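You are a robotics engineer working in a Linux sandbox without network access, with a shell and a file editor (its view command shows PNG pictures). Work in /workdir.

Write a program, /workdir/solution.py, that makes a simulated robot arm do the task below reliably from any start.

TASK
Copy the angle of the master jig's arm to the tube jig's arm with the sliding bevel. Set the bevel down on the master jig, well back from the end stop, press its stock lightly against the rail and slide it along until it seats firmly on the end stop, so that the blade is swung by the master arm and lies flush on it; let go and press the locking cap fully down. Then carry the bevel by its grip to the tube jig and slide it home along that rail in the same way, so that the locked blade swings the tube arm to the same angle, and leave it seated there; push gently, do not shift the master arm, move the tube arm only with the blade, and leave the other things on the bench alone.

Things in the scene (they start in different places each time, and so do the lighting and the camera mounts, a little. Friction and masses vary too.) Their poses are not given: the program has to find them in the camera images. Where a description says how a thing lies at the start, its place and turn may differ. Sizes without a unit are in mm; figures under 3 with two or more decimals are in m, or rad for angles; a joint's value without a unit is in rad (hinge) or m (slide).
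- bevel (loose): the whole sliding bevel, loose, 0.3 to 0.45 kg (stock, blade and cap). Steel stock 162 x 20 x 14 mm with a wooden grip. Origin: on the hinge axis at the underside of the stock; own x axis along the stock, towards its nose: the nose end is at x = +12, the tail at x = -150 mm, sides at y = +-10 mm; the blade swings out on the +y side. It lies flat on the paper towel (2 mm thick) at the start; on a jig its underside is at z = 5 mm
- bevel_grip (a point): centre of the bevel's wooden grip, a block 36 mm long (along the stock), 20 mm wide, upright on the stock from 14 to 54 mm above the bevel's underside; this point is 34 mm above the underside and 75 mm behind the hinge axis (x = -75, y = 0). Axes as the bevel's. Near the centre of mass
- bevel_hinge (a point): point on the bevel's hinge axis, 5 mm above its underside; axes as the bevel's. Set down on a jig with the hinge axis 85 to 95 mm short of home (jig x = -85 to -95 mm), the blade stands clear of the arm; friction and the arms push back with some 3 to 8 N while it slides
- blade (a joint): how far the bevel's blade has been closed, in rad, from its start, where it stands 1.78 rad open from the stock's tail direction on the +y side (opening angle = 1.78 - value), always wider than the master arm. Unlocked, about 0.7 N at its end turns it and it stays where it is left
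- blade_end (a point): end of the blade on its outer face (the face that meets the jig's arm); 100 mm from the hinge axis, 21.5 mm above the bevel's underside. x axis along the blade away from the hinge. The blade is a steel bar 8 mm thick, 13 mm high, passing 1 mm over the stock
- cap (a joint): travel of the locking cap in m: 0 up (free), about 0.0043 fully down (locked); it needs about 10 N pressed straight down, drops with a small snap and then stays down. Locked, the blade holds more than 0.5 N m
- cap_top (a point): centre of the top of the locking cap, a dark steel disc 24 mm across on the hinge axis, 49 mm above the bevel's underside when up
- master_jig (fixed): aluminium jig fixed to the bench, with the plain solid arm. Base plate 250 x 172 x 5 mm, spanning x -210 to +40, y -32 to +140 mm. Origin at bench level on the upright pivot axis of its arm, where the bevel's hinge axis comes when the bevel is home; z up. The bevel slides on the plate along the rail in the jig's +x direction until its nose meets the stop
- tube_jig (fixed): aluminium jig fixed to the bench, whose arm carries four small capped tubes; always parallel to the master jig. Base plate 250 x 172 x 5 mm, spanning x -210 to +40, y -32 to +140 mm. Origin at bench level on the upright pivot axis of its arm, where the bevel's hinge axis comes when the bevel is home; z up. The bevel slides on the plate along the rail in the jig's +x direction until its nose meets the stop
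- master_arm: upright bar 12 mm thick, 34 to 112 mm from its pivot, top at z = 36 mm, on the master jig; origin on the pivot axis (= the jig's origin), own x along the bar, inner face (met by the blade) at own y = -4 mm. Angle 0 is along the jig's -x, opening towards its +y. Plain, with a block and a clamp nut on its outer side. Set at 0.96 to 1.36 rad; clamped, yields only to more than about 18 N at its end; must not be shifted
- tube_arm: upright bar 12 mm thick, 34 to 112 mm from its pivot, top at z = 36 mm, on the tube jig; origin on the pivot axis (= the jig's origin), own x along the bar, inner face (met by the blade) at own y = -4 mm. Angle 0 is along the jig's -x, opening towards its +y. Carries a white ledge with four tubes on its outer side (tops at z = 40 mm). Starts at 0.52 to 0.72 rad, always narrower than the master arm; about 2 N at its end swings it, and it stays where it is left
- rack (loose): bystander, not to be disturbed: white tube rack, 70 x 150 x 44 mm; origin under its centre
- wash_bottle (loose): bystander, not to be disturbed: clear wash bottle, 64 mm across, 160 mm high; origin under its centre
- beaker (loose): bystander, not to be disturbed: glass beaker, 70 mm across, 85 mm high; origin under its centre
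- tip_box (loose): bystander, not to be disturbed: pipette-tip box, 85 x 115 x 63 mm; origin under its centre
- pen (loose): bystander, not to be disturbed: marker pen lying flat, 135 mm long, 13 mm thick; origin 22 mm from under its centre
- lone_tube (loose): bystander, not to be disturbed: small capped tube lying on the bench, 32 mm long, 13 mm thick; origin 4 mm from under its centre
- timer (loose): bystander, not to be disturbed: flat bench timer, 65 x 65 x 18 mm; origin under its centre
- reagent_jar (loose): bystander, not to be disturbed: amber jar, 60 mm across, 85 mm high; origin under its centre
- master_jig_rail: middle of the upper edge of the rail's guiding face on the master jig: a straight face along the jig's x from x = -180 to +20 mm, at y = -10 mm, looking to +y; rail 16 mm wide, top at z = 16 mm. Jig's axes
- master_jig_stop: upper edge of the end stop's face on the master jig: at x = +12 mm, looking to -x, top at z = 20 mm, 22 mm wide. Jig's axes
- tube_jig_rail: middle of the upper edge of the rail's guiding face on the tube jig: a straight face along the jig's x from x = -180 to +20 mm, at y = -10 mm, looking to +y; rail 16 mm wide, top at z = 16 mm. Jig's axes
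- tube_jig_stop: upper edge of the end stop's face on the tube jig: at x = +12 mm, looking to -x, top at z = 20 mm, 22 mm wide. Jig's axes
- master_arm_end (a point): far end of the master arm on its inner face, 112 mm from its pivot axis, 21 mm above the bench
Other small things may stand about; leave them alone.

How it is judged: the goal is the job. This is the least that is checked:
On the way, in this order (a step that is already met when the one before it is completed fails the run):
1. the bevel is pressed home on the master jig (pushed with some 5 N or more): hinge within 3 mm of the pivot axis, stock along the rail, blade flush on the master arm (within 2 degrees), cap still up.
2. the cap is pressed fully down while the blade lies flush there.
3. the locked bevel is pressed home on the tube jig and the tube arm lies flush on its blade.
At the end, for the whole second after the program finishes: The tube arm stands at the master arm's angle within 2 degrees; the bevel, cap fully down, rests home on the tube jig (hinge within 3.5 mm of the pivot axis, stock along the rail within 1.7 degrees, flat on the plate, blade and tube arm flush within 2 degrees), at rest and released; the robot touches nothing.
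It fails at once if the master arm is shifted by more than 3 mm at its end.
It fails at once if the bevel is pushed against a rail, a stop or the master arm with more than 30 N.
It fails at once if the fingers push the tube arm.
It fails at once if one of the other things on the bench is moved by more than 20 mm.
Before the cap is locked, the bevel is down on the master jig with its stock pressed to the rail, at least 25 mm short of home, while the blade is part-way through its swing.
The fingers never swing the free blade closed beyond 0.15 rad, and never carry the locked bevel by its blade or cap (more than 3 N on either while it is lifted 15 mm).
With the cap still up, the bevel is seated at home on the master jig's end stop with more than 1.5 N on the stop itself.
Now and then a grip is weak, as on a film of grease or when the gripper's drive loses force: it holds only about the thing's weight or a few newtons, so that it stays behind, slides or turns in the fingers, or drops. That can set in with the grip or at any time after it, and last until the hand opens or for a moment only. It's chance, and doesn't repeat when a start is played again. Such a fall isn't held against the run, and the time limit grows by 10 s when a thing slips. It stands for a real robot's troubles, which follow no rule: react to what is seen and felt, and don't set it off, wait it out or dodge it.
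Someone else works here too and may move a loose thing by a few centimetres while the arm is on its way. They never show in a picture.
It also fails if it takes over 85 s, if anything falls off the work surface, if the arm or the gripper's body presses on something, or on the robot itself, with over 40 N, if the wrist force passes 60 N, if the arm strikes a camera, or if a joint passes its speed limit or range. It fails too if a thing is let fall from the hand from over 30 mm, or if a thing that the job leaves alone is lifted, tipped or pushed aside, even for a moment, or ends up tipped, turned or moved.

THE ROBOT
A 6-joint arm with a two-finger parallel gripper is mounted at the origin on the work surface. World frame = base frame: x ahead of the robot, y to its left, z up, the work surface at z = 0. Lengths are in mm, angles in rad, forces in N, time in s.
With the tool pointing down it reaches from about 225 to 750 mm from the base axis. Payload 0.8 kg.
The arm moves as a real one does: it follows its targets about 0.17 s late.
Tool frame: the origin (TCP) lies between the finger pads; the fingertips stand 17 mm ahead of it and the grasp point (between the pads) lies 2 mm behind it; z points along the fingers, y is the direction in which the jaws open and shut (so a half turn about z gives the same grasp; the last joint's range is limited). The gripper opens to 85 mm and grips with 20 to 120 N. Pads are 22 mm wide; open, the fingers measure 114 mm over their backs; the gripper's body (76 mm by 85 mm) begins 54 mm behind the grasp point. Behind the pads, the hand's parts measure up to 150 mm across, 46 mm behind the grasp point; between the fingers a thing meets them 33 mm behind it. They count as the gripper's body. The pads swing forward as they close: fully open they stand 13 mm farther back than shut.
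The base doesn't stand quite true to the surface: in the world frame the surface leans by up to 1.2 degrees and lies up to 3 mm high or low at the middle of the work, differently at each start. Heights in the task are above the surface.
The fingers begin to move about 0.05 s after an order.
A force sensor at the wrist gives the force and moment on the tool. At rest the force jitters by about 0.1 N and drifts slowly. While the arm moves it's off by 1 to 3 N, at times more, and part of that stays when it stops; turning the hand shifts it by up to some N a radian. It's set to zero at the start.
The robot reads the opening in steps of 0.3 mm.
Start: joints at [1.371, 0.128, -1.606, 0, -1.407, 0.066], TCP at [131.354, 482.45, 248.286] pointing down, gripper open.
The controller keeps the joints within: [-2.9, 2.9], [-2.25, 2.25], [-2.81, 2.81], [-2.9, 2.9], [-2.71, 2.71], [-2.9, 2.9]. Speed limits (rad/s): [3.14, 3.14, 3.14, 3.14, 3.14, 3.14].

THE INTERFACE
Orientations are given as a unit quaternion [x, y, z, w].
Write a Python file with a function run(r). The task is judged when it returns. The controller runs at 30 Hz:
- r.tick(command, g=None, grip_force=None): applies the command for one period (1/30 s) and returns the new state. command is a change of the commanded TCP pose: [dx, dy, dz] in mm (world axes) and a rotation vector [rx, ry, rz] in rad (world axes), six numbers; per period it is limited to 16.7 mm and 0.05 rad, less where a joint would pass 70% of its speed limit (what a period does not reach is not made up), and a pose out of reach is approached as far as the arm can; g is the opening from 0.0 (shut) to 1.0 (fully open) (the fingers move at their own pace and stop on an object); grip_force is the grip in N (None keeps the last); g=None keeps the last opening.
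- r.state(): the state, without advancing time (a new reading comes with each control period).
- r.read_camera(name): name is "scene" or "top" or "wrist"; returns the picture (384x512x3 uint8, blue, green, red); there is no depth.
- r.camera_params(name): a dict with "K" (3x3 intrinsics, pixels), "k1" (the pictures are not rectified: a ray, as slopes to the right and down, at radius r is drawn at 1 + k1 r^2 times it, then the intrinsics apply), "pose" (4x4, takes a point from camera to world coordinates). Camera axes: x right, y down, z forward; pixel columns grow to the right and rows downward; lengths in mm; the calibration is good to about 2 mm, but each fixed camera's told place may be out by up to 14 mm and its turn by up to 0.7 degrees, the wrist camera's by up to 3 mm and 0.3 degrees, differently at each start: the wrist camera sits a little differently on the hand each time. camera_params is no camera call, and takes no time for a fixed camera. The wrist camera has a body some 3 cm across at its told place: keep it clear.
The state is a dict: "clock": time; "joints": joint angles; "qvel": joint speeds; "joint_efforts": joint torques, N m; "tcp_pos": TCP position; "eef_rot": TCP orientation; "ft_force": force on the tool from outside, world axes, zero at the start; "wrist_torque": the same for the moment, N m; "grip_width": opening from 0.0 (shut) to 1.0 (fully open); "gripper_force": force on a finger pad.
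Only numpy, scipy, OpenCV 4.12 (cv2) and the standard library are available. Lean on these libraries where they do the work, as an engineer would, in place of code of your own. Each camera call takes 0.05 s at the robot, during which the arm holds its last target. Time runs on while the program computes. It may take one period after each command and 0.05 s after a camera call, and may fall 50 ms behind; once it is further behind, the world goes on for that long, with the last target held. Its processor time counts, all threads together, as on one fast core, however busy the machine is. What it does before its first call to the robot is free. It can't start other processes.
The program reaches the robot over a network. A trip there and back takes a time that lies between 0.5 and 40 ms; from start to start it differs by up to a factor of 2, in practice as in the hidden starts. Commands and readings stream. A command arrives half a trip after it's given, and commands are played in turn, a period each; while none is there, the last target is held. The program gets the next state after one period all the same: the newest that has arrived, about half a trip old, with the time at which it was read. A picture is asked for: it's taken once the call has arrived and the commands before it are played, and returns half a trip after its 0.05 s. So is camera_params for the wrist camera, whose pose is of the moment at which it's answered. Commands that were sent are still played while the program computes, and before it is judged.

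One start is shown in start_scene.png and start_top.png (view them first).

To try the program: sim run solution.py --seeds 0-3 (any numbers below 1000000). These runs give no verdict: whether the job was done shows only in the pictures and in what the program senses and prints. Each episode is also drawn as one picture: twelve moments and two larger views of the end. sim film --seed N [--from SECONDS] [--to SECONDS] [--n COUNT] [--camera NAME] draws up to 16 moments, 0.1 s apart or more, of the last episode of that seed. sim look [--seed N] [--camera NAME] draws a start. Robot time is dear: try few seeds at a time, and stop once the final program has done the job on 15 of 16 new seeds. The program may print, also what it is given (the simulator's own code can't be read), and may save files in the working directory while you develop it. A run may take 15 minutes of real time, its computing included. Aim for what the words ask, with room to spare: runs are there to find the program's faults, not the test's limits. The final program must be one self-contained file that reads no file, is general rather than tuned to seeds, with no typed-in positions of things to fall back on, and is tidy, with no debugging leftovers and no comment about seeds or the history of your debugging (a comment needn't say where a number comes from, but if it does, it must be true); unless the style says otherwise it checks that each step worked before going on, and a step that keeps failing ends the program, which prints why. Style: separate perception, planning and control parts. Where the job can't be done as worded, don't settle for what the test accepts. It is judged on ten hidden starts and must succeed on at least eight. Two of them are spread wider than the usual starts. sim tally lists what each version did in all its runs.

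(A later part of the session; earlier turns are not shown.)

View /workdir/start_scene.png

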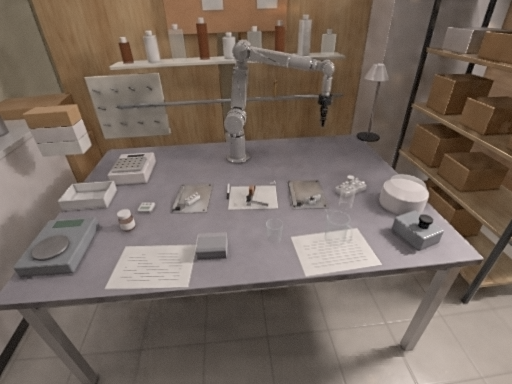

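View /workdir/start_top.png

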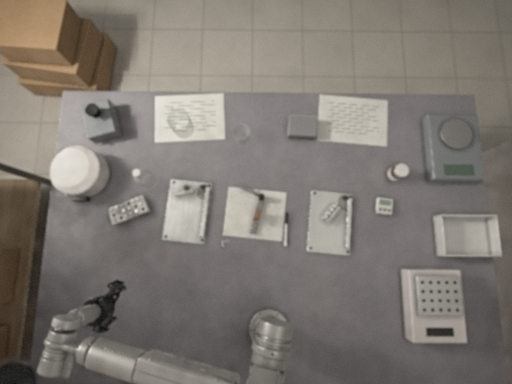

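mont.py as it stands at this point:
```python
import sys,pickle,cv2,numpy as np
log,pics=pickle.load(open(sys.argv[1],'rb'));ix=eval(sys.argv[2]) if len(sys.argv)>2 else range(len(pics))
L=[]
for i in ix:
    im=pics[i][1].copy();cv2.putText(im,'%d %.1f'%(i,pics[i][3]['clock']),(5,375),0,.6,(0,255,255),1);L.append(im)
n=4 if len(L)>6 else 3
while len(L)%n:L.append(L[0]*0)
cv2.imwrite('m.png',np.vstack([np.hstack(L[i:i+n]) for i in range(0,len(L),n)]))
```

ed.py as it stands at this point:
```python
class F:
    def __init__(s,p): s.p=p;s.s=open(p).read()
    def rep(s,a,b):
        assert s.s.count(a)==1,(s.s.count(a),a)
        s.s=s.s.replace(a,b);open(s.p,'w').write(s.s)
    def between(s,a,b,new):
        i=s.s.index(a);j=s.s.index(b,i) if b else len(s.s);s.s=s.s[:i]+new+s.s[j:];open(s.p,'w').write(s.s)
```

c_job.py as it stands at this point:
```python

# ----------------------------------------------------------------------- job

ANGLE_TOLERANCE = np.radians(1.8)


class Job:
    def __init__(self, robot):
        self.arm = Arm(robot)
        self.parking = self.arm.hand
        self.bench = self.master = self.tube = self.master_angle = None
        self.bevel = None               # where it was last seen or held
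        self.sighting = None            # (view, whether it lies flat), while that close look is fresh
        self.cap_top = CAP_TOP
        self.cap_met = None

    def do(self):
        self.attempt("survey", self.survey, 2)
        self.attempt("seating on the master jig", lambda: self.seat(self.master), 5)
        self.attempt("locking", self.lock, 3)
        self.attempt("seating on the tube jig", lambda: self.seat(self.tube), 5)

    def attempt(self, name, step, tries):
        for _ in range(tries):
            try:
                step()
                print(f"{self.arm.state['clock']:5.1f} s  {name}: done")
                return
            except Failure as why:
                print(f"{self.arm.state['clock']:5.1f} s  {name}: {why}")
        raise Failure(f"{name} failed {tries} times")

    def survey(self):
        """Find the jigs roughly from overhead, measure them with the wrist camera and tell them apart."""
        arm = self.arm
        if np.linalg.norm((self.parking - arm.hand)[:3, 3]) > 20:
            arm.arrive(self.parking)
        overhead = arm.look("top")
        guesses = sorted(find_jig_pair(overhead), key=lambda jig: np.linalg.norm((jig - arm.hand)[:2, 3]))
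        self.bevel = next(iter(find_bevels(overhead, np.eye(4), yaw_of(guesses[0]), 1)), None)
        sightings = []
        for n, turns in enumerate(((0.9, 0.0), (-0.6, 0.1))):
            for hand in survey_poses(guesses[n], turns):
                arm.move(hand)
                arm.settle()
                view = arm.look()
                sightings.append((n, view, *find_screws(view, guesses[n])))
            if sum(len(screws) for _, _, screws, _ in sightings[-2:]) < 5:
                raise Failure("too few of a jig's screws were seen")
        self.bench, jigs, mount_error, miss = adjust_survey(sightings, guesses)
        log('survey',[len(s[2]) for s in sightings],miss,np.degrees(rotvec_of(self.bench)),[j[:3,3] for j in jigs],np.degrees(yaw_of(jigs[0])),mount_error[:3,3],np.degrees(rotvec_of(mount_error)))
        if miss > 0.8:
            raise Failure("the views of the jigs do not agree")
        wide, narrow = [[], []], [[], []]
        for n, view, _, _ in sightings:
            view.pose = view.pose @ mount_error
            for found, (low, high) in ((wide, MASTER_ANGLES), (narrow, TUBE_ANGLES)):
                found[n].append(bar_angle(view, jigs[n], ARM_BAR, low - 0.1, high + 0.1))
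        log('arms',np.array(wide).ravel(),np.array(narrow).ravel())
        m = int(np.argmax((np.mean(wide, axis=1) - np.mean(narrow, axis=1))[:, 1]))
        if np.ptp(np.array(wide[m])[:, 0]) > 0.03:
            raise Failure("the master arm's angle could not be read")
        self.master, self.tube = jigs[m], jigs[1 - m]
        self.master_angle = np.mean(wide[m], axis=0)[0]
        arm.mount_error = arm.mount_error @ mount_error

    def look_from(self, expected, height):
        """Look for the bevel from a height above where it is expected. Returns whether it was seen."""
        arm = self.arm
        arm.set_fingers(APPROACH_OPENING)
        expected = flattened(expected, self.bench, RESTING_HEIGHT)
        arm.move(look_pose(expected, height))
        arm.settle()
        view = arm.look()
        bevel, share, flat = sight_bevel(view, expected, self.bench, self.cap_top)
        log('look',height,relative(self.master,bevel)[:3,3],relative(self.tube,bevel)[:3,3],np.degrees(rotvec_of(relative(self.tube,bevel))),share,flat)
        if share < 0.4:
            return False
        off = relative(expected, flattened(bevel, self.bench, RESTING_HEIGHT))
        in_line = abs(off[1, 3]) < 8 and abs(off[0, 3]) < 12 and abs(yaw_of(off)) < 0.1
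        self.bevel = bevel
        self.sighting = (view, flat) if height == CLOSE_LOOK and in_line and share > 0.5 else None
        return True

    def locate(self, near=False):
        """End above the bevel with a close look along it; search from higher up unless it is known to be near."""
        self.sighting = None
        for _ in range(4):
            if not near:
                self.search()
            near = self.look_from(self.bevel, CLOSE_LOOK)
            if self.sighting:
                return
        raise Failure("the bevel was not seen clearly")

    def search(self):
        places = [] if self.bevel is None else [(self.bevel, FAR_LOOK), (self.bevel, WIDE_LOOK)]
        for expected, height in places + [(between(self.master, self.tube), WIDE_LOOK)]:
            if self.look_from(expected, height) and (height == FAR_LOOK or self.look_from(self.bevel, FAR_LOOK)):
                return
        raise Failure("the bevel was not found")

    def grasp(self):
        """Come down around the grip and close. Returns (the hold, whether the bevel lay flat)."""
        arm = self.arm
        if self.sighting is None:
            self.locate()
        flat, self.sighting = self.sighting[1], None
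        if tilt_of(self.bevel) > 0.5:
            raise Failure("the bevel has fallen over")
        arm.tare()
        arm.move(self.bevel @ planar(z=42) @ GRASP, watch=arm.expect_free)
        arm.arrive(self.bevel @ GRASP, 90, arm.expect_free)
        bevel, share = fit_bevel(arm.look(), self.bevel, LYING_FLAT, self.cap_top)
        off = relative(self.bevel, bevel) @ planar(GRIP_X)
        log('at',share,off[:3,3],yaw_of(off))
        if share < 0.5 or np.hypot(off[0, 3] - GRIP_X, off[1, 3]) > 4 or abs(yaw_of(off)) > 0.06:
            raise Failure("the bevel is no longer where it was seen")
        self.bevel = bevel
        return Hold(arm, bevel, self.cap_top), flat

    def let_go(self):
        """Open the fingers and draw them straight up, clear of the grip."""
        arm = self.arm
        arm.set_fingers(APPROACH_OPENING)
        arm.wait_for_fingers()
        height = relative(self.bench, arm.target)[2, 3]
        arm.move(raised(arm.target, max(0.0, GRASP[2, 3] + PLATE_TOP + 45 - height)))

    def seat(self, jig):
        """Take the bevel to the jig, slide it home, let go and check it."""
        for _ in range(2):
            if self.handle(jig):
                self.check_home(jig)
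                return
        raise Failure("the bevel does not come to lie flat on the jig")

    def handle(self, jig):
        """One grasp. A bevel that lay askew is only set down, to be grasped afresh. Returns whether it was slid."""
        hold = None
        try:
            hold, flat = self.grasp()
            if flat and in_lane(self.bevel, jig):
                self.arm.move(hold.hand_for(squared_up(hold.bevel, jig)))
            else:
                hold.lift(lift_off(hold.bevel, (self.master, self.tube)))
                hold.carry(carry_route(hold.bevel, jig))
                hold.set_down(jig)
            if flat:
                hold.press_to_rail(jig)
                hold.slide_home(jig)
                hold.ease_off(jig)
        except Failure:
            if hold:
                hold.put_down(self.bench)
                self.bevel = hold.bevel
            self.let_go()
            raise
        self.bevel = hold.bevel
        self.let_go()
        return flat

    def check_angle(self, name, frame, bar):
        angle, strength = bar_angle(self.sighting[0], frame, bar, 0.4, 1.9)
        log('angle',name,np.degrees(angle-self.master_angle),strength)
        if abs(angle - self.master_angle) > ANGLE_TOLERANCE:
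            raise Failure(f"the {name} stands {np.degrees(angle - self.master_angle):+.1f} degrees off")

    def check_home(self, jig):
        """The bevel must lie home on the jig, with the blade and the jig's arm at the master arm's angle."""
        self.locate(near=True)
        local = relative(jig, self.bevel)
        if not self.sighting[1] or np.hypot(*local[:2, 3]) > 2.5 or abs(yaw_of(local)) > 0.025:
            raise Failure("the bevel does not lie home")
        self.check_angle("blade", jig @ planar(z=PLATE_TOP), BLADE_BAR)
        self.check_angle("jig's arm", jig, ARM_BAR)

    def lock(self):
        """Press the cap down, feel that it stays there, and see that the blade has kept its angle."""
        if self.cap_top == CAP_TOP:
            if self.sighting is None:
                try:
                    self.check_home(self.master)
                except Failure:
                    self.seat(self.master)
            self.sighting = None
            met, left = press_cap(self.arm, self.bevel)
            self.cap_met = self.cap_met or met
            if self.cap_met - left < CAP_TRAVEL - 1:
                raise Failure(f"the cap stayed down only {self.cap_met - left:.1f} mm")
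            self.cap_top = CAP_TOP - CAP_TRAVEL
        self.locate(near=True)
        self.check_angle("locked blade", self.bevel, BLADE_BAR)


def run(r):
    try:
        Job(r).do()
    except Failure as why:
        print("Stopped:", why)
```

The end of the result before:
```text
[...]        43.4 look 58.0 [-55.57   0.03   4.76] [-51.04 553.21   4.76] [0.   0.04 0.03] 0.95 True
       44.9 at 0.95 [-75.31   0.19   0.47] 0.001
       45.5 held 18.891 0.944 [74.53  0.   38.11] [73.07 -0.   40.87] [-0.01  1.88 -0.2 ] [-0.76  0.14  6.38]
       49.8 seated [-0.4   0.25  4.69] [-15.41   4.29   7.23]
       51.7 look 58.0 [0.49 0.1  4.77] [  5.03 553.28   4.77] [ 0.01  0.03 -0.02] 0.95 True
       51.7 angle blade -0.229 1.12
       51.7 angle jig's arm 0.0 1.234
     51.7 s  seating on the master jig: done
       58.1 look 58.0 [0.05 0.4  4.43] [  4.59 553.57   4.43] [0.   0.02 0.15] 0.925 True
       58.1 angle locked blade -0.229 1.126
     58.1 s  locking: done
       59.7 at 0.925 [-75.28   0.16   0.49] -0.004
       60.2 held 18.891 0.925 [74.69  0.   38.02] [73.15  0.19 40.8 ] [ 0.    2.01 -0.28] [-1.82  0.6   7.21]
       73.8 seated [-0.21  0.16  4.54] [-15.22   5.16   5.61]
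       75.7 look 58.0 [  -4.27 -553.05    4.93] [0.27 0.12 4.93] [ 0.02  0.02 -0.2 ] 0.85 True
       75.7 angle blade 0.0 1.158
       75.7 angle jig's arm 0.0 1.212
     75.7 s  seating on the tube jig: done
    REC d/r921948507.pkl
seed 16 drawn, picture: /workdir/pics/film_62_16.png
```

```bash
cd /workdir; python3 - <<'E'
import pickle
_,p=pickle.load(open('/workdir/d/r921936008.pkl','rb'));print([(i,round(x[3]['clock'],1)) for i,x in enumerate(p) if 39<x[3]['clock']<47])
E
python3 mont.py d/r921936008.pkl "[22,24,25]"
```

View /workdir/m.png

```text
[(22, 39.6), (23, 41.0), (24, 42.4), (25, 43.5), (26, 44.1), (27, 44.6), (28, 45.0), (29, 46.5)]
```

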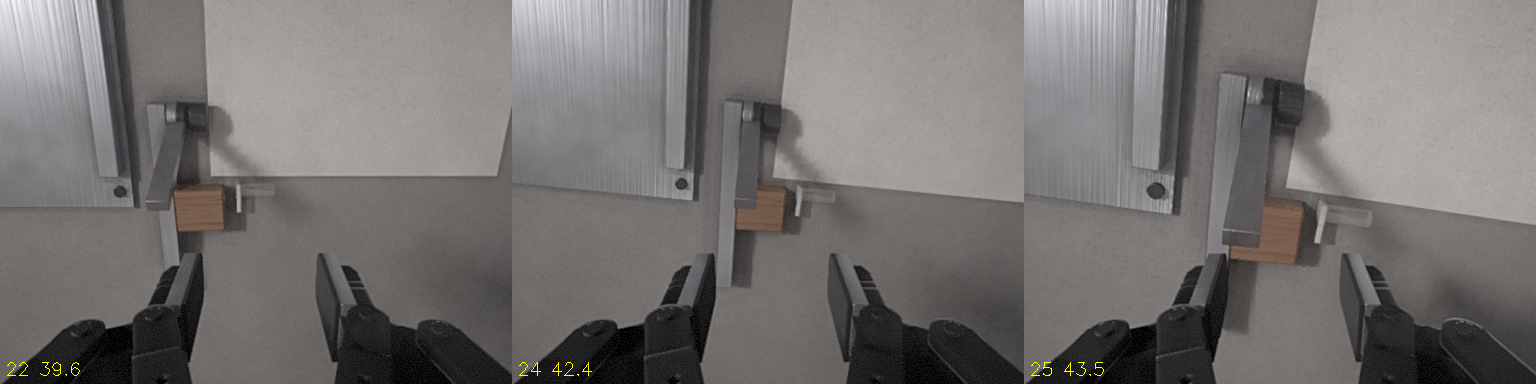

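```bash
cd /workdir; python3 - <<'E'
from ed import F
import re
a,b,c=F('a_perc.py'),F('b_ctl.py'),F('c_job.py')
c.rep("        if share < 0.4:\n            return False","        if share < 0.5 or relative(self.bench, bevel @ planar(GRIP_X))[2, 3] < -10:\n            return False")
c.rep("in_line and share > 0.5","in_line and share > 0.6")
c.rep('''    def locate(self, near=False):
        """End above the bevel with a close look along it; search from higher up unless it is known to be near."""
        self.sighting = None
''','''    def locate(self):
        """End above the bevel with a close look along it; search from higher up unless the hand is at it."""
        self.sighting = None
        near = self.bevel is not None and np.linalg.norm((self.bevel @ GRASP - self.arm.target)[:3, 3]) < FAR_LOOK
''')
c.s=c.s.replace("self.locate(near=True)","self.locate()")
c.rep('"the bevel was not found"','"the bevel was not found standing upright"')
c.rep("self.seat(self.master), 5)","self.seat(self.master), 6)")
c.rep("self.seat(self.tube), 5)","self.seat(self.tube), 6)")
c.rep('''            raise Failure(f"the {name} stands {np.degrees(angle - self.master_angle):+.1f} degrees off")
''','''            raise Failure(f"the {name} stands {np.degrees(angle - self.master_angle):+.1f} degrees off")
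        return angle - self.master_angle
''')
c.rep('''        self.check_angle("jig's arm", jig, ARM_BAR)
''','''        error = self.check_angle("jig's arm", jig, ARM_BAR)
        self.report(f"hinge {np.hypot(*local[:2, 3]):.1f} mm from the pivot, "
                    f"jig's arm {np.degrees(error):+.1f} degrees from the master angle")
''')
c.between("    def attempt(","    def survey",'''    def report(self, text):
        print(f"{self.arm.state['clock']:5.1f} s  {text}")

    def attempt(self, name, step, tries):
        for _ in range(tries):
            try:
                step()
                self.report(f"{name}: done")
                return
            except Failure as why:
                last = why
                self.report(f"{name}: {why}")
        raise Failure(f"{name} failed {tries} times, last because {last}")

''')
E
cat > fin.py <<'E'
import re
s=''.join(open(f).read() for f in('a_perc.py','b_ctl.py','c_job.py'))
s='\n'.join(l for l in s.split('\n') if not re.search(r"(^\s*|: )log\(|self\.n=getattr",l))
s=re.sub(r'\n{4,}','\n\n\n',s)
s=s.replace("angle, strength = bar_angle","angle, _ = bar_angle")
open('solution.py','w').write(s)
E
python3 fin.py; python3 -c "import solution"; awk 'length>120{print FILENAME": "FNR}' solution.py; sed -n '/^# -* planning/,$p' solution.py
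```

```text
# ------------------------------------------------------------------ planning

POINT_DOWN = pose(rotvec=(np.pi, 0, 0))
GRASP = planar(GRIP_X, 0, 38) @ POINT_DOWN      # the hand in the bevel's frame
SET_DOWN_X = -94.0                              # hinge on the jig, clear of the arm
TRAVERSE_X = -120.0                             # hinge while crossing the bench, behind both arms
RAIL_GAP = 3.5                                  # between stock and rail when setting down
CARRY_HEIGHT = 48.0                             # bevel's underside above the bench
CLOSE_LOOK, FAR_LOOK, WIDE_LOOK = 58.0, 150.0, 300.0    # hand above its grasp pose


def raised(T, height):
    return planar(z=height) @ T


def survey_poses(jig, turns):
    """Hand poses from which the wrist camera sees a whole jig. The turns reveal how the camera is mounted."""
    return [jig @ planar(*PLATE_MIDDLE[:2], 235, turn) @ planar(22) @ POINT_DOWN for turn in turns]


def look_pose(bevel, height):
    """Hand pose above the grip from which the whole bevel is seen."""
    return bevel @ planar(0.2 * height, 0, height) @ GRASP


def between(jig, other):
    """A bevel pose midway between the two rails, for a wide look over all the bench that it crosses."""
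    x, y = relative(jig, other)[:2, 3] / 2
    return jig @ planar(x + SET_DOWN_X / 2, y, RESTING_HEIGHT)


def squared_up(bevel, jig):
    """The bevel's pose turned about its grip until the stock is parallel to the rail."""
    return bevel @ planar(GRIP_X, yaw=-yaw_of(relative(jig, bevel))) @ planar(-GRIP_X)


def press_pose(bevel, gap):
    """Hand pose with the shut fingertips a gap above the raised cap."""
    return bevel @ planar(z=CAP_TOP + FINGERTIP + gap) @ POINT_DOWN


def in_lane(bevel, jig):
    """Whether the bevel lies on the jig such that it can be slid home from where it is."""
    local = relative(jig, bevel)
    return -110 < local[0, 3] < 4 and -3 < local[1, 3] < 7 and abs(yaw_of(local)) < 0.03


def lift_off(bevel, jigs):
    """Bevel pose just off its support, and off the rail, stop and arm if it lies against them."""
    if any(in_lane(bevel, jig) for jig in jigs):
        return bevel @ planar(-8, 2.5, 11)
    return raised(bevel, 11)


def carry_route(bevel, jig):
    """Bevel poses from lift-off to above the set-down place, passing behind the jigs' arms."""
    local = relative(jig, bevel)
    x, y = local[:2, 3]
    route = [flattened(bevel, jig, CARRY_HEIGHT)]
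    if abs(y - RAIL_GAP) > 30:
        route += [jig @ planar(TRAVERSE_X, y, CARRY_HEIGHT), jig @ planar(TRAVERSE_X, RAIL_GAP, CARRY_HEIGHT)]
    return route + [jig @ planar(SET_DOWN_X, RAIL_GAP, CARRY_HEIGHT)]


# ------------------------------------------------------------------- control

PERIOD = 1 / 30
LAG = 0.17
FULL_OPENING = 85.0
APPROACH_OPENING = 46.0
GRIP_FORCE = 80.0
BEVEL_WEIGHT = 3.7
DOWN_FORCE = 1.5        # on the plate, beyond the bevel's weight
RAIL_FORCE = 4.5
SEAT_FORCE = 14.0
CAP_FORCE = 17.0
JAM_FORCE = 22.0
BUMP_FORCE = 13.0       # met where the way should be free


class Arm:
    """Motion, force sensing and pictures. Keeps track of the commanded hand pose."""

    def __init__(self, robot):
        self.robot = robot
        self.state = robot.state()
        self.target = self.hand
        self.mount_error = np.eye(4)
        self.zero = np.zeros(6)
        self.opening, self.grip_force = 1.0, GRIP_FORCE

    @property
    def hand(self):
        return pose(self.state["tcp_pos"], Rotation.from_quat(self.state["eef_rot"]).as_rotvec())

    @property
    def width(self):
        return self.state["grip_width"] * FULL_OPENING

    @property
    def wrench(self):
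        return np.r_[self.state["ft_force"], self.state["wrist_torque"]] - self.zero

    def force(self, frame):
        """Force on the hand in the frame's axes."""
        return self.wrench[:3] @ frame[:3, :3]

    def step(self, T):
        command = np.r_[T[:3, 3] - self.target[:3, 3], rotvec_of(T @ np.linalg.inv(self.target))]
        self.state = self.robot.tick(command, self.opening, self.grip_force)
        self.target = T

    def nudge(self, frame, shift):
        """One period: shift the target along the frame's axes."""
        self.step(pose(frame[:3, :3] @ shift) @ self.target)

    def wait(self, seconds):
        for _ in range(round(seconds / PERIOD)):
            self.step(self.target)

    def move(self, goal, speed=450.0, watch=None):
        """A smooth straight move; watch is called after each period and may raise."""
        start = self.target
        shift, turn = goal[:3, 3] - start[:3, 3], rotvec_of(goal @ np.linalg.inv(start))
        length = np.linalg.norm(shift)
        radius = np.linalg.norm(start[:2, 3] + np.linspace(0, 1, 9)[:, None] * shift[:2], axis=1).min()
        wrist_turn = abs((start[0, 3] * shift[1] - start[1, 3] * shift[0]) / radius ** 2 - turn[2])
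        duration = max(np.pi / 2 * max(length / speed, np.linalg.norm(turn) / 1.3, wrist_turn / 1.8),
                       np.sqrt(length / 300), 0.1)
        for u in 0.5 - 0.5 * np.cos(np.linspace(0, np.pi, int(duration / PERIOD) + 2)[1:]):
            T = pose(rotvec=u * turn) @ start
            T[:3, 3] = start[:3, 3] + u * shift
            self.step(T)
            if watch:
                watch()

    def settle(self, watch=None):
        for n in range(30):
            if n > 4 and np.abs(self.state["qvel"]).max() < 0.008:
                break
            self.step(self.target)
            if watch:
                watch()
        error = relative(self.target, self.hand)
        if np.linalg.norm(error[:3, 3]) > 8 or np.linalg.norm(rotvec_of(error)) > 0.03:
            self.target = self.hand     # the controller dropped a part of the move

    def arrive(self, goal, speed=450.0, watch=None):
        """Move and come to rest, taking out the error that joint friction leaves."""
        self.move(goal, speed, watch)
        self.settle(watch)
        if np.linalg.norm((goal - self.hand)[:2, 3]) > 1.0:
            self.move(goal @ relative(self.hand, self.target), watch=watch)
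            self.settle(watch)

    def halt(self):
        """Pull the target back to where the hand is."""
        way = self.hand[:3, 3] - self.target[:3, 3]
        periods = int(np.linalg.norm(way) / 8) + 1
        for _ in range(periods):
            self.nudge(np.eye(4), way / periods)

    def expect_free(self):
        if np.linalg.norm(self.wrench[:3]) > BUMP_FORCE:
            self.halt()
            raise Failure("something is in the way")

    def touch(self, frame, direction, speed, force, travel):
        """Creep along a direction of the frame until it resists with the force. Returns whether it did."""
        direction = np.asarray(direction, float)
        for _ in range(int(travel / speed / PERIOD) + 1):
            if -self.force(frame) @ direction > force:
                self.nudge(frame, -direction * speed * LAG * 0.8)
                return True
            self.nudge(frame, direction * speed * PERIOD)
        return False

    def tare(self, load=0.0):
        """Zero the force sensor at rest, as if the hand did not carry the given load."""
        readings = []
        for _ in range(4):
            self.step(self.target)
            readings.append(self.wrench)
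        self.zero = self.zero + np.mean(readings, axis=0) + (0, 0, load, 0, 0, 0)

    def set_fingers(self, width, force=GRIP_FORCE):
        self.opening, self.grip_force = width / FULL_OPENING, force

    def wait_for_fingers(self):
        self.wait(0.15)
        widths = []
        while len(widths) < 45 and (len(widths) < 4 or np.ptp(widths[-4:]) > 0.35):
            self.step(self.target)
            widths.append(self.width)

    def look(self, camera="wrist"):
        view = View(self.robot.read_camera(camera), self.robot.camera_params(camera))
        if camera == "wrist":
            view.pose = view.pose @ self.mount_error
        self.state = self.robot.state()
        return view


class Hold:
    """The bevel in the fingers: where it sits, whether it stays there, and the moves made with it."""

    def __init__(self, arm, bevel, cap_top):
        self.arm, self.cap_top = arm, cap_top
        arm.tare()
        arm.set_fingers(0)
        arm.wait_for_fingers()
        if abs(arm.width - 20) > 3:
            raise Failure(f"the fingers closed to {arm.width:.0f} mm, not on the grip's sides")
        self.width = arm.width
        seat = relative(arm.hand @ POINT_DOWN, bevel)
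        self.in_hand = POINT_DOWN @ pose((seat[0, 3], 0, seat[2, 3]), (0, rotvec_of(seat)[1], 0))
        view = arm.look()
        self.hand_in_camera = relative(view.pose, arm.hand)
        seen, share = fit_bevel(view, self.bevel, BETWEEN_PADS, cap_top)
        self.seen = relative(arm.hand, seen)
        if share < 0.5:
            raise Failure("the bevel is not seen between the fingers")

    @property
    def bevel(self):
        return self.arm.hand @ self.in_hand

    def hand_for(self, bevel):
        return bevel @ np.linalg.inv(self.in_hand)

    def measure(self, guess):
        """The bevel's pose in the hand as the wrist camera sees it, and the share of its outline found."""
        view = self.arm.look()
        hand = view.pose @ self.hand_in_camera
        bevel, share = fit_bevel(view, hand @ guess, BETWEEN_PADS, self.cap_top)
        return relative(hand, bevel), share

    def feel(self):
        if self.arm.width < self.width - 5:
            raise Slip("the bevel left the fingers")

    def watch(self):
        self.feel()
        self.arm.expect_free()

    def check(self):
        """Compare the bevel's place in the fingers with that at the grasp."""
        self.feel()
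        seen, share = self.measure(self.seen)
        marks = np.array([(0, 0, CAP_TOP), (GRIP_X + 18, 0, 14), (GRIP_X - 18, 0, 54)])
        now, then = (apply(self.hand_in_camera @ T, marks) for T in (seen, self.seen))
        across = np.linalg.norm(now[:, :2] * then[:, 2:] / now[:, 2:] - then[:, :2], axis=1).max()
        away = np.abs(now - then)[:, 2].max()
        if share < 0.4 or across > 1.0 or away > 2.7:
            raise Slip("the bevel slid in the fingers")

    def lift(self, goal):
        self.arm.move(self.hand_for(goal), watch=self.feel)
        self.arm.settle(self.feel)
        self.check()

    def carry(self, route):
        for bevel in route:
            self.arm.move(self.hand_for(bevel), 330, self.watch)
        self.arm.settle(self.feel)
        self.check()

    def set_down(self, jig):
        arm = self.arm
        arm.arrive(self.hand_for(jig @ planar(SET_DOWN_X, RAIL_GAP, PLATE_TOP + 5)), 120, self.watch)
        arm.tare(BEVEL_WEIGHT)
        self.check()
        if not arm.touch(jig, (0, 0, -1), 7, -1.0, 14):
            raise Slip("the plate was not felt under the bevel")

    def push(self, jig, speed):
        """One period of sliding at a speed, yielding so as to bear lightly on the plate and the rail."""
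        self.feel()
        force = self.arm.force(jig)
        sideways = np.clip(1.1 * (force[1] - RAIL_FORCE), -6, 6)
        upwards = np.clip(0.35 * (force[2] - DOWN_FORCE), -3, 3)
        self.arm.nudge(jig, PERIOD * np.array([speed, sideways, upwards]))
        if np.abs(force).max() > JAM_FORCE:
            self.arm.halt()
            raise Failure("the bevel jammed on the jig")
        return force, relative(jig, self.bevel)[:3, 3]

    def press_to_rail(self, jig):
        for _ in range(150):
            force, hinge = self.push(jig, 0.0)
            if force[1] > RAIL_FORCE - 1 and hinge[1] < 2.5:
                return
            if hinge[1] < -4:
                break
        raise Slip("the rail was not felt beside the stock")

    def slide_home(self, jig):
        """Slide along the rail, slowly at the end, until the stop has held against the seating force."""
        hinge = relative(jig, self.bevel)[:3, 3]
        checked, speed, resistance, firm = hinge[0], 0.0, 0.0, 0
        for _ in range(450):
            wanted = np.clip(2.2 * (-1.5 - hinge[0]), 6, 30)
            wanted = min(wanted, (1.0 if hinge[0] > -5 else 3.0) * (SEAT_FORCE + 1.5 - resistance))
            speed = min(wanted, speed + 3)
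            force, hinge = self.push(jig, speed)
            resistance += 0.5 * (-force[0] - resistance)
            firm = firm + 1 if resistance > SEAT_FORCE else 0
            if firm > 8:
                self.check()
                if hinge[0] < -4:
                    raise Failure(f"the bevel stuck {-hinge[0]:.0f} mm short of the stop")
                if abs(hinge[2] - PLATE_TOP) > 2.8:
                    raise Slip("the bevel did not lie flat against the stop")
                return
            if hinge[0] > 5:
                raise Slip("the hand went on without feeling the stop")
            if checked + 18 < hinge[0] < -8:
                self.check()
                checked = hinge[0]
        raise Failure("the bevel did not seat on the stop")

    def ease_off(self, jig):
        for _ in range(20):
            if -self.arm.force(jig)[0] < 8:
                break
            self.push(jig, -7.0)

    def put_down(self, bench):
        """Lower a bevel that has slipped, if it still hangs in the fingers, until it is borne."""
        arm = self.arm
        arm.halt()
        arm.settle()
        height = relative(bench, self.bevel)[2, 3]
        if arm.width < self.width - 5 or height < PLATE_TOP + 3:
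            return
        seen, share = self.measure(self.seen)
        for _ in range(2):
            if share < 0.5:
                seen, share = self.measure(seen)
        if share >= 0.5:
            self.in_hand = seen @ relative(self.seen, self.in_hand)
            clearance = relative(bench, self.bevel @ planar(GRIP_X))[2, 3]
            if clearance < PLATE_TOP + 2:
                return
            arm.move(self.hand_for(flattened(self.bevel, bench, min(clearance, PLATE_TOP + 8))), 120)
            arm.settle()
            height = min(clearance, PLATE_TOP + 8)
        arm.tare()
        arm.touch(bench, (0, 0, -1), 15, 2.5, height + 2)


def press_cap(arm, bevel):
    """Press the cap with the shut fingertips. Returns the hand's heights on meeting and on leaving it."""
    def height():
        return relative(bevel, arm.hand)[2, 3]

    arm.set_fingers(0, 30)
    arm.move(press_pose(bevel, 30))
    arm.wait_for_fingers()
    arm.arrive(press_pose(bevel, 11), 150)
    arm.tare()
    met = None
    for _ in range(150):
        force = arm.force(bevel)[2]
        if met is None and force > 3:
            met = height()
        if force > CAP_FORCE - 1 or height() < CAP_TOP + FINGERTIP - CAP_TRAVEL - 6:
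            break
        arm.nudge(bevel, (0, 0, -PERIOD * np.clip(1.2 * (CAP_FORCE - force), 2, 8)))
    arm.wait(0.3)
    pressed = arm.force(bevel)[2]
    for _ in range(60):
        if arm.force(bevel)[2] < 3:
            break
        arm.nudge(bevel, (0, 0, PERIOD * 8))
    left = height()
    arm.move(raised(arm.target, 25))
    arm.set_fingers(APPROACH_OPENING)
    if met is None or pressed < CAP_FORCE - 4:
        raise Failure("the cap was not felt under the fingertips")
    return met, left


# ----------------------------------------------------------------------- job

ANGLE_TOLERANCE = np.radians(1.8)


class Job:
    def __init__(self, robot):
        self.arm = Arm(robot)
        self.parking = self.arm.hand
        self.bench = self.master = self.tube = self.master_angle = None
        self.bevel = None               # where it was last seen or held
        self.sighting = None            # (view, whether it lies flat), while that close look is fresh
        self.cap_top = CAP_TOP
        self.cap_met = None

    def do(self):
        self.attempt("survey", self.survey, 2)
        self.attempt("seating on the master jig", lambda: self.seat(self.master), 6)
        self.attempt("locking", self.lock, 3)
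        self.attempt("seating on the tube jig", lambda: self.seat(self.tube), 6)

    def report(self, text):
        print(f"{self.arm.state['clock']:5.1f} s  {text}")

    def attempt(self, name, step, tries):
        for _ in range(tries):
            try:
                step()
                self.report(f"{name}: done")
                return
            except Failure as why:
                last = why
                self.report(f"{name}: {why}")
        raise Failure(f"{name} failed {tries} times, last because {last}")

    def survey(self):
        """Find the jigs roughly from overhead, measure them with the wrist camera and tell them apart."""
        arm = self.arm
        if np.linalg.norm((self.parking - arm.hand)[:3, 3]) > 20:
            arm.arrive(self.parking)
        overhead = arm.look("top")
        guesses = sorted(find_jig_pair(overhead), key=lambda jig: np.linalg.norm((jig - arm.hand)[:2, 3]))
        self.bevel = next(iter(find_bevels(overhead, np.eye(4), yaw_of(guesses[0]), 1)), None)
        sightings = []
        for n, turns in enumerate(((0.9, 0.0), (-0.6, 0.1))):
            for hand in survey_poses(guesses[n], turns):
                arm.move(hand)
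                arm.settle()
                view = arm.look()
                sightings.append((n, view, *find_screws(view, guesses[n])))
            if sum(len(screws) for _, _, screws, _ in sightings[-2:]) < 5:
                raise Failure("too few of a jig's screws were seen")
        self.bench, jigs, mount_error, miss = adjust_survey(sightings, guesses)
        if miss > 0.8:
            raise Failure("the views of the jigs do not agree")
        wide, narrow = [[], []], [[], []]
        for n, view, _, _ in sightings:
            view.pose = view.pose @ mount_error
            for found, (low, high) in ((wide, MASTER_ANGLES), (narrow, TUBE_ANGLES)):
                found[n].append(bar_angle(view, jigs[n], ARM_BAR, low - 0.1, high + 0.1))
        m = int(np.argmax((np.mean(wide, axis=1) - np.mean(narrow, axis=1))[:, 1]))
        if np.ptp(np.array(wide[m])[:, 0]) > 0.03:
            raise Failure("the master arm's angle could not be read")
        self.master, self.tube = jigs[m], jigs[1 - m]
        self.master_angle = np.mean(wide[m], axis=0)[0]
        arm.mount_error = arm.mount_error @ mount_error

    def look_from(self, expected, height):
        """Look for the bevel from a height above where it is expected. Returns whether it was seen."""
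        arm = self.arm
        arm.set_fingers(APPROACH_OPENING)
        expected = flattened(expected, self.bench, RESTING_HEIGHT)
        arm.move(look_pose(expected, height))
        arm.settle()
        view = arm.look()
        bevel, share, flat = sight_bevel(view, expected, self.bench, self.cap_top)
        if share < 0.5 or relative(self.bench, bevel @ planar(GRIP_X))[2, 3] < -10:
            return False
        off = relative(expected, flattened(bevel, self.bench, RESTING_HEIGHT))
        in_line = abs(off[1, 3]) < 8 and abs(off[0, 3]) < 12 and abs(yaw_of(off)) < 0.1
        self.bevel = bevel
        self.sighting = (view, flat) if height == CLOSE_LOOK and in_line and share > 0.6 else None
        return True

    def locate(self):
        """End above the bevel with a close look along it; search from higher up unless the hand is at it."""
        self.sighting = None
        near = self.bevel is not None and np.linalg.norm((self.bevel @ GRASP - self.arm.target)[:3, 3]) < FAR_LOOK
        for _ in range(4):
            if not near:
                self.search()
            near = self.look_from(self.bevel, CLOSE_LOOK)
            if self.sighting:
                return
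        raise Failure("the bevel was not seen clearly")

    def search(self):
        places = [] if self.bevel is None else [(self.bevel, FAR_LOOK), (self.bevel, WIDE_LOOK)]
        for expected, height in places + [(between(self.master, self.tube), WIDE_LOOK)]:
            if self.look_from(expected, height) and (height == FAR_LOOK or self.look_from(self.bevel, FAR_LOOK)):
                return
        raise Failure("the bevel was not found standing upright")

    def grasp(self):
        """Come down around the grip and close. Returns (the hold, whether the bevel lay flat)."""
        arm = self.arm
        if self.sighting is None:
            self.locate()
        flat, self.sighting = self.sighting[1], None
        if tilt_of(self.bevel) > 0.5:
            raise Failure("the bevel has fallen over")
        arm.tare()
        arm.move(self.bevel @ planar(z=42) @ GRASP, watch=arm.expect_free)
        arm.arrive(self.bevel @ GRASP, 90, arm.expect_free)
        bevel, share = fit_bevel(arm.look(), self.bevel, LYING_FLAT, self.cap_top)
        off = relative(self.bevel, bevel) @ planar(GRIP_X)
        if share < 0.5 or np.hypot(off[0, 3] - GRIP_X, off[1, 3]) > 4 or abs(yaw_of(off)) > 0.06:
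            raise Failure("the bevel is no longer where it was seen")
        self.bevel = bevel
        return Hold(arm, bevel, self.cap_top), flat

    def let_go(self):
        """Open the fingers and draw them straight up, clear of the grip."""
        arm = self.arm
        arm.set_fingers(APPROACH_OPENING)
        arm.wait_for_fingers()
        height = relative(self.bench, arm.target)[2, 3]
        arm.move(raised(arm.target, max(0.0, GRASP[2, 3] + PLATE_TOP + 45 - height)))

    def seat(self, jig):
        """Take the bevel to the jig, slide it home, let go and check it."""
        for _ in range(2):
            if self.handle(jig):
                self.check_home(jig)
                return
        raise Failure("the bevel does not come to lie flat on the jig")

    def handle(self, jig):
        """One grasp. A bevel that lay askew is only set down, to be grasped afresh. Returns whether it was slid."""
        hold = None
        try:
            hold, flat = self.grasp()
            if flat and in_lane(self.bevel, jig):
                self.arm.move(hold.hand_for(squared_up(hold.bevel, jig)))
            else:
                hold.lift(lift_off(hold.bevel, (self.master, self.tube)))
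                hold.carry(carry_route(hold.bevel, jig))
                hold.set_down(jig)
            if flat:
                hold.press_to_rail(jig)
                hold.slide_home(jig)
                hold.ease_off(jig)
        except Failure:
            if hold:
                hold.put_down(self.bench)
                self.bevel = hold.bevel
            self.let_go()
            raise
        self.bevel = hold.bevel
        self.let_go()
        return flat

    def check_angle(self, name, frame, bar):
        angle, _ = bar_angle(self.sighting[0], frame, bar, 0.4, 1.9)
        if abs(angle - self.master_angle) > ANGLE_TOLERANCE:
            raise Failure(f"the {name} stands {np.degrees(angle - self.master_angle):+.1f} degrees off")
        return angle - self.master_angle

    def check_home(self, jig):
        """The bevel must lie home on the jig, with the blade and the jig's arm at the master arm's angle."""
        self.locate()
        local = relative(jig, self.bevel)
        if not self.sighting[1] or np.hypot(*local[:2, 3]) > 2.5 or abs(yaw_of(local)) > 0.025:
            raise Failure("the bevel does not lie home")
        self.check_angle("blade", jig @ planar(z=PLATE_TOP), BLADE_BAR)
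        error = self.check_angle("jig's arm", jig, ARM_BAR)
        self.report(f"hinge {np.hypot(*local[:2, 3]):.1f} mm from the pivot, "
                    f"jig's arm {np.degrees(error):+.1f} degrees from the master angle")

    def lock(self):
        """Press the cap down, feel that it stays there, and see that the blade has kept its angle."""
        if self.cap_top == CAP_TOP:
            if self.sighting is None:
                try:
                    self.check_home(self.master)
                except Failure:
                    self.seat(self.master)
            self.sighting = None
            met, left = press_cap(self.arm, self.bevel)
            self.cap_met = self.cap_met or met
            if self.cap_met - left < CAP_TRAVEL - 1:
                raise Failure(f"the cap stayed down only {self.cap_met - left:.1f} mm")
            self.cap_top = CAP_TOP - CAP_TRAVEL
        self.locate()
        self.check_angle("locked blade", self.bevel, BLADE_BAR)


def run(r):
    try:
        Job(r).do()
    except Failure as why:
        print("Stopped:", why)
```

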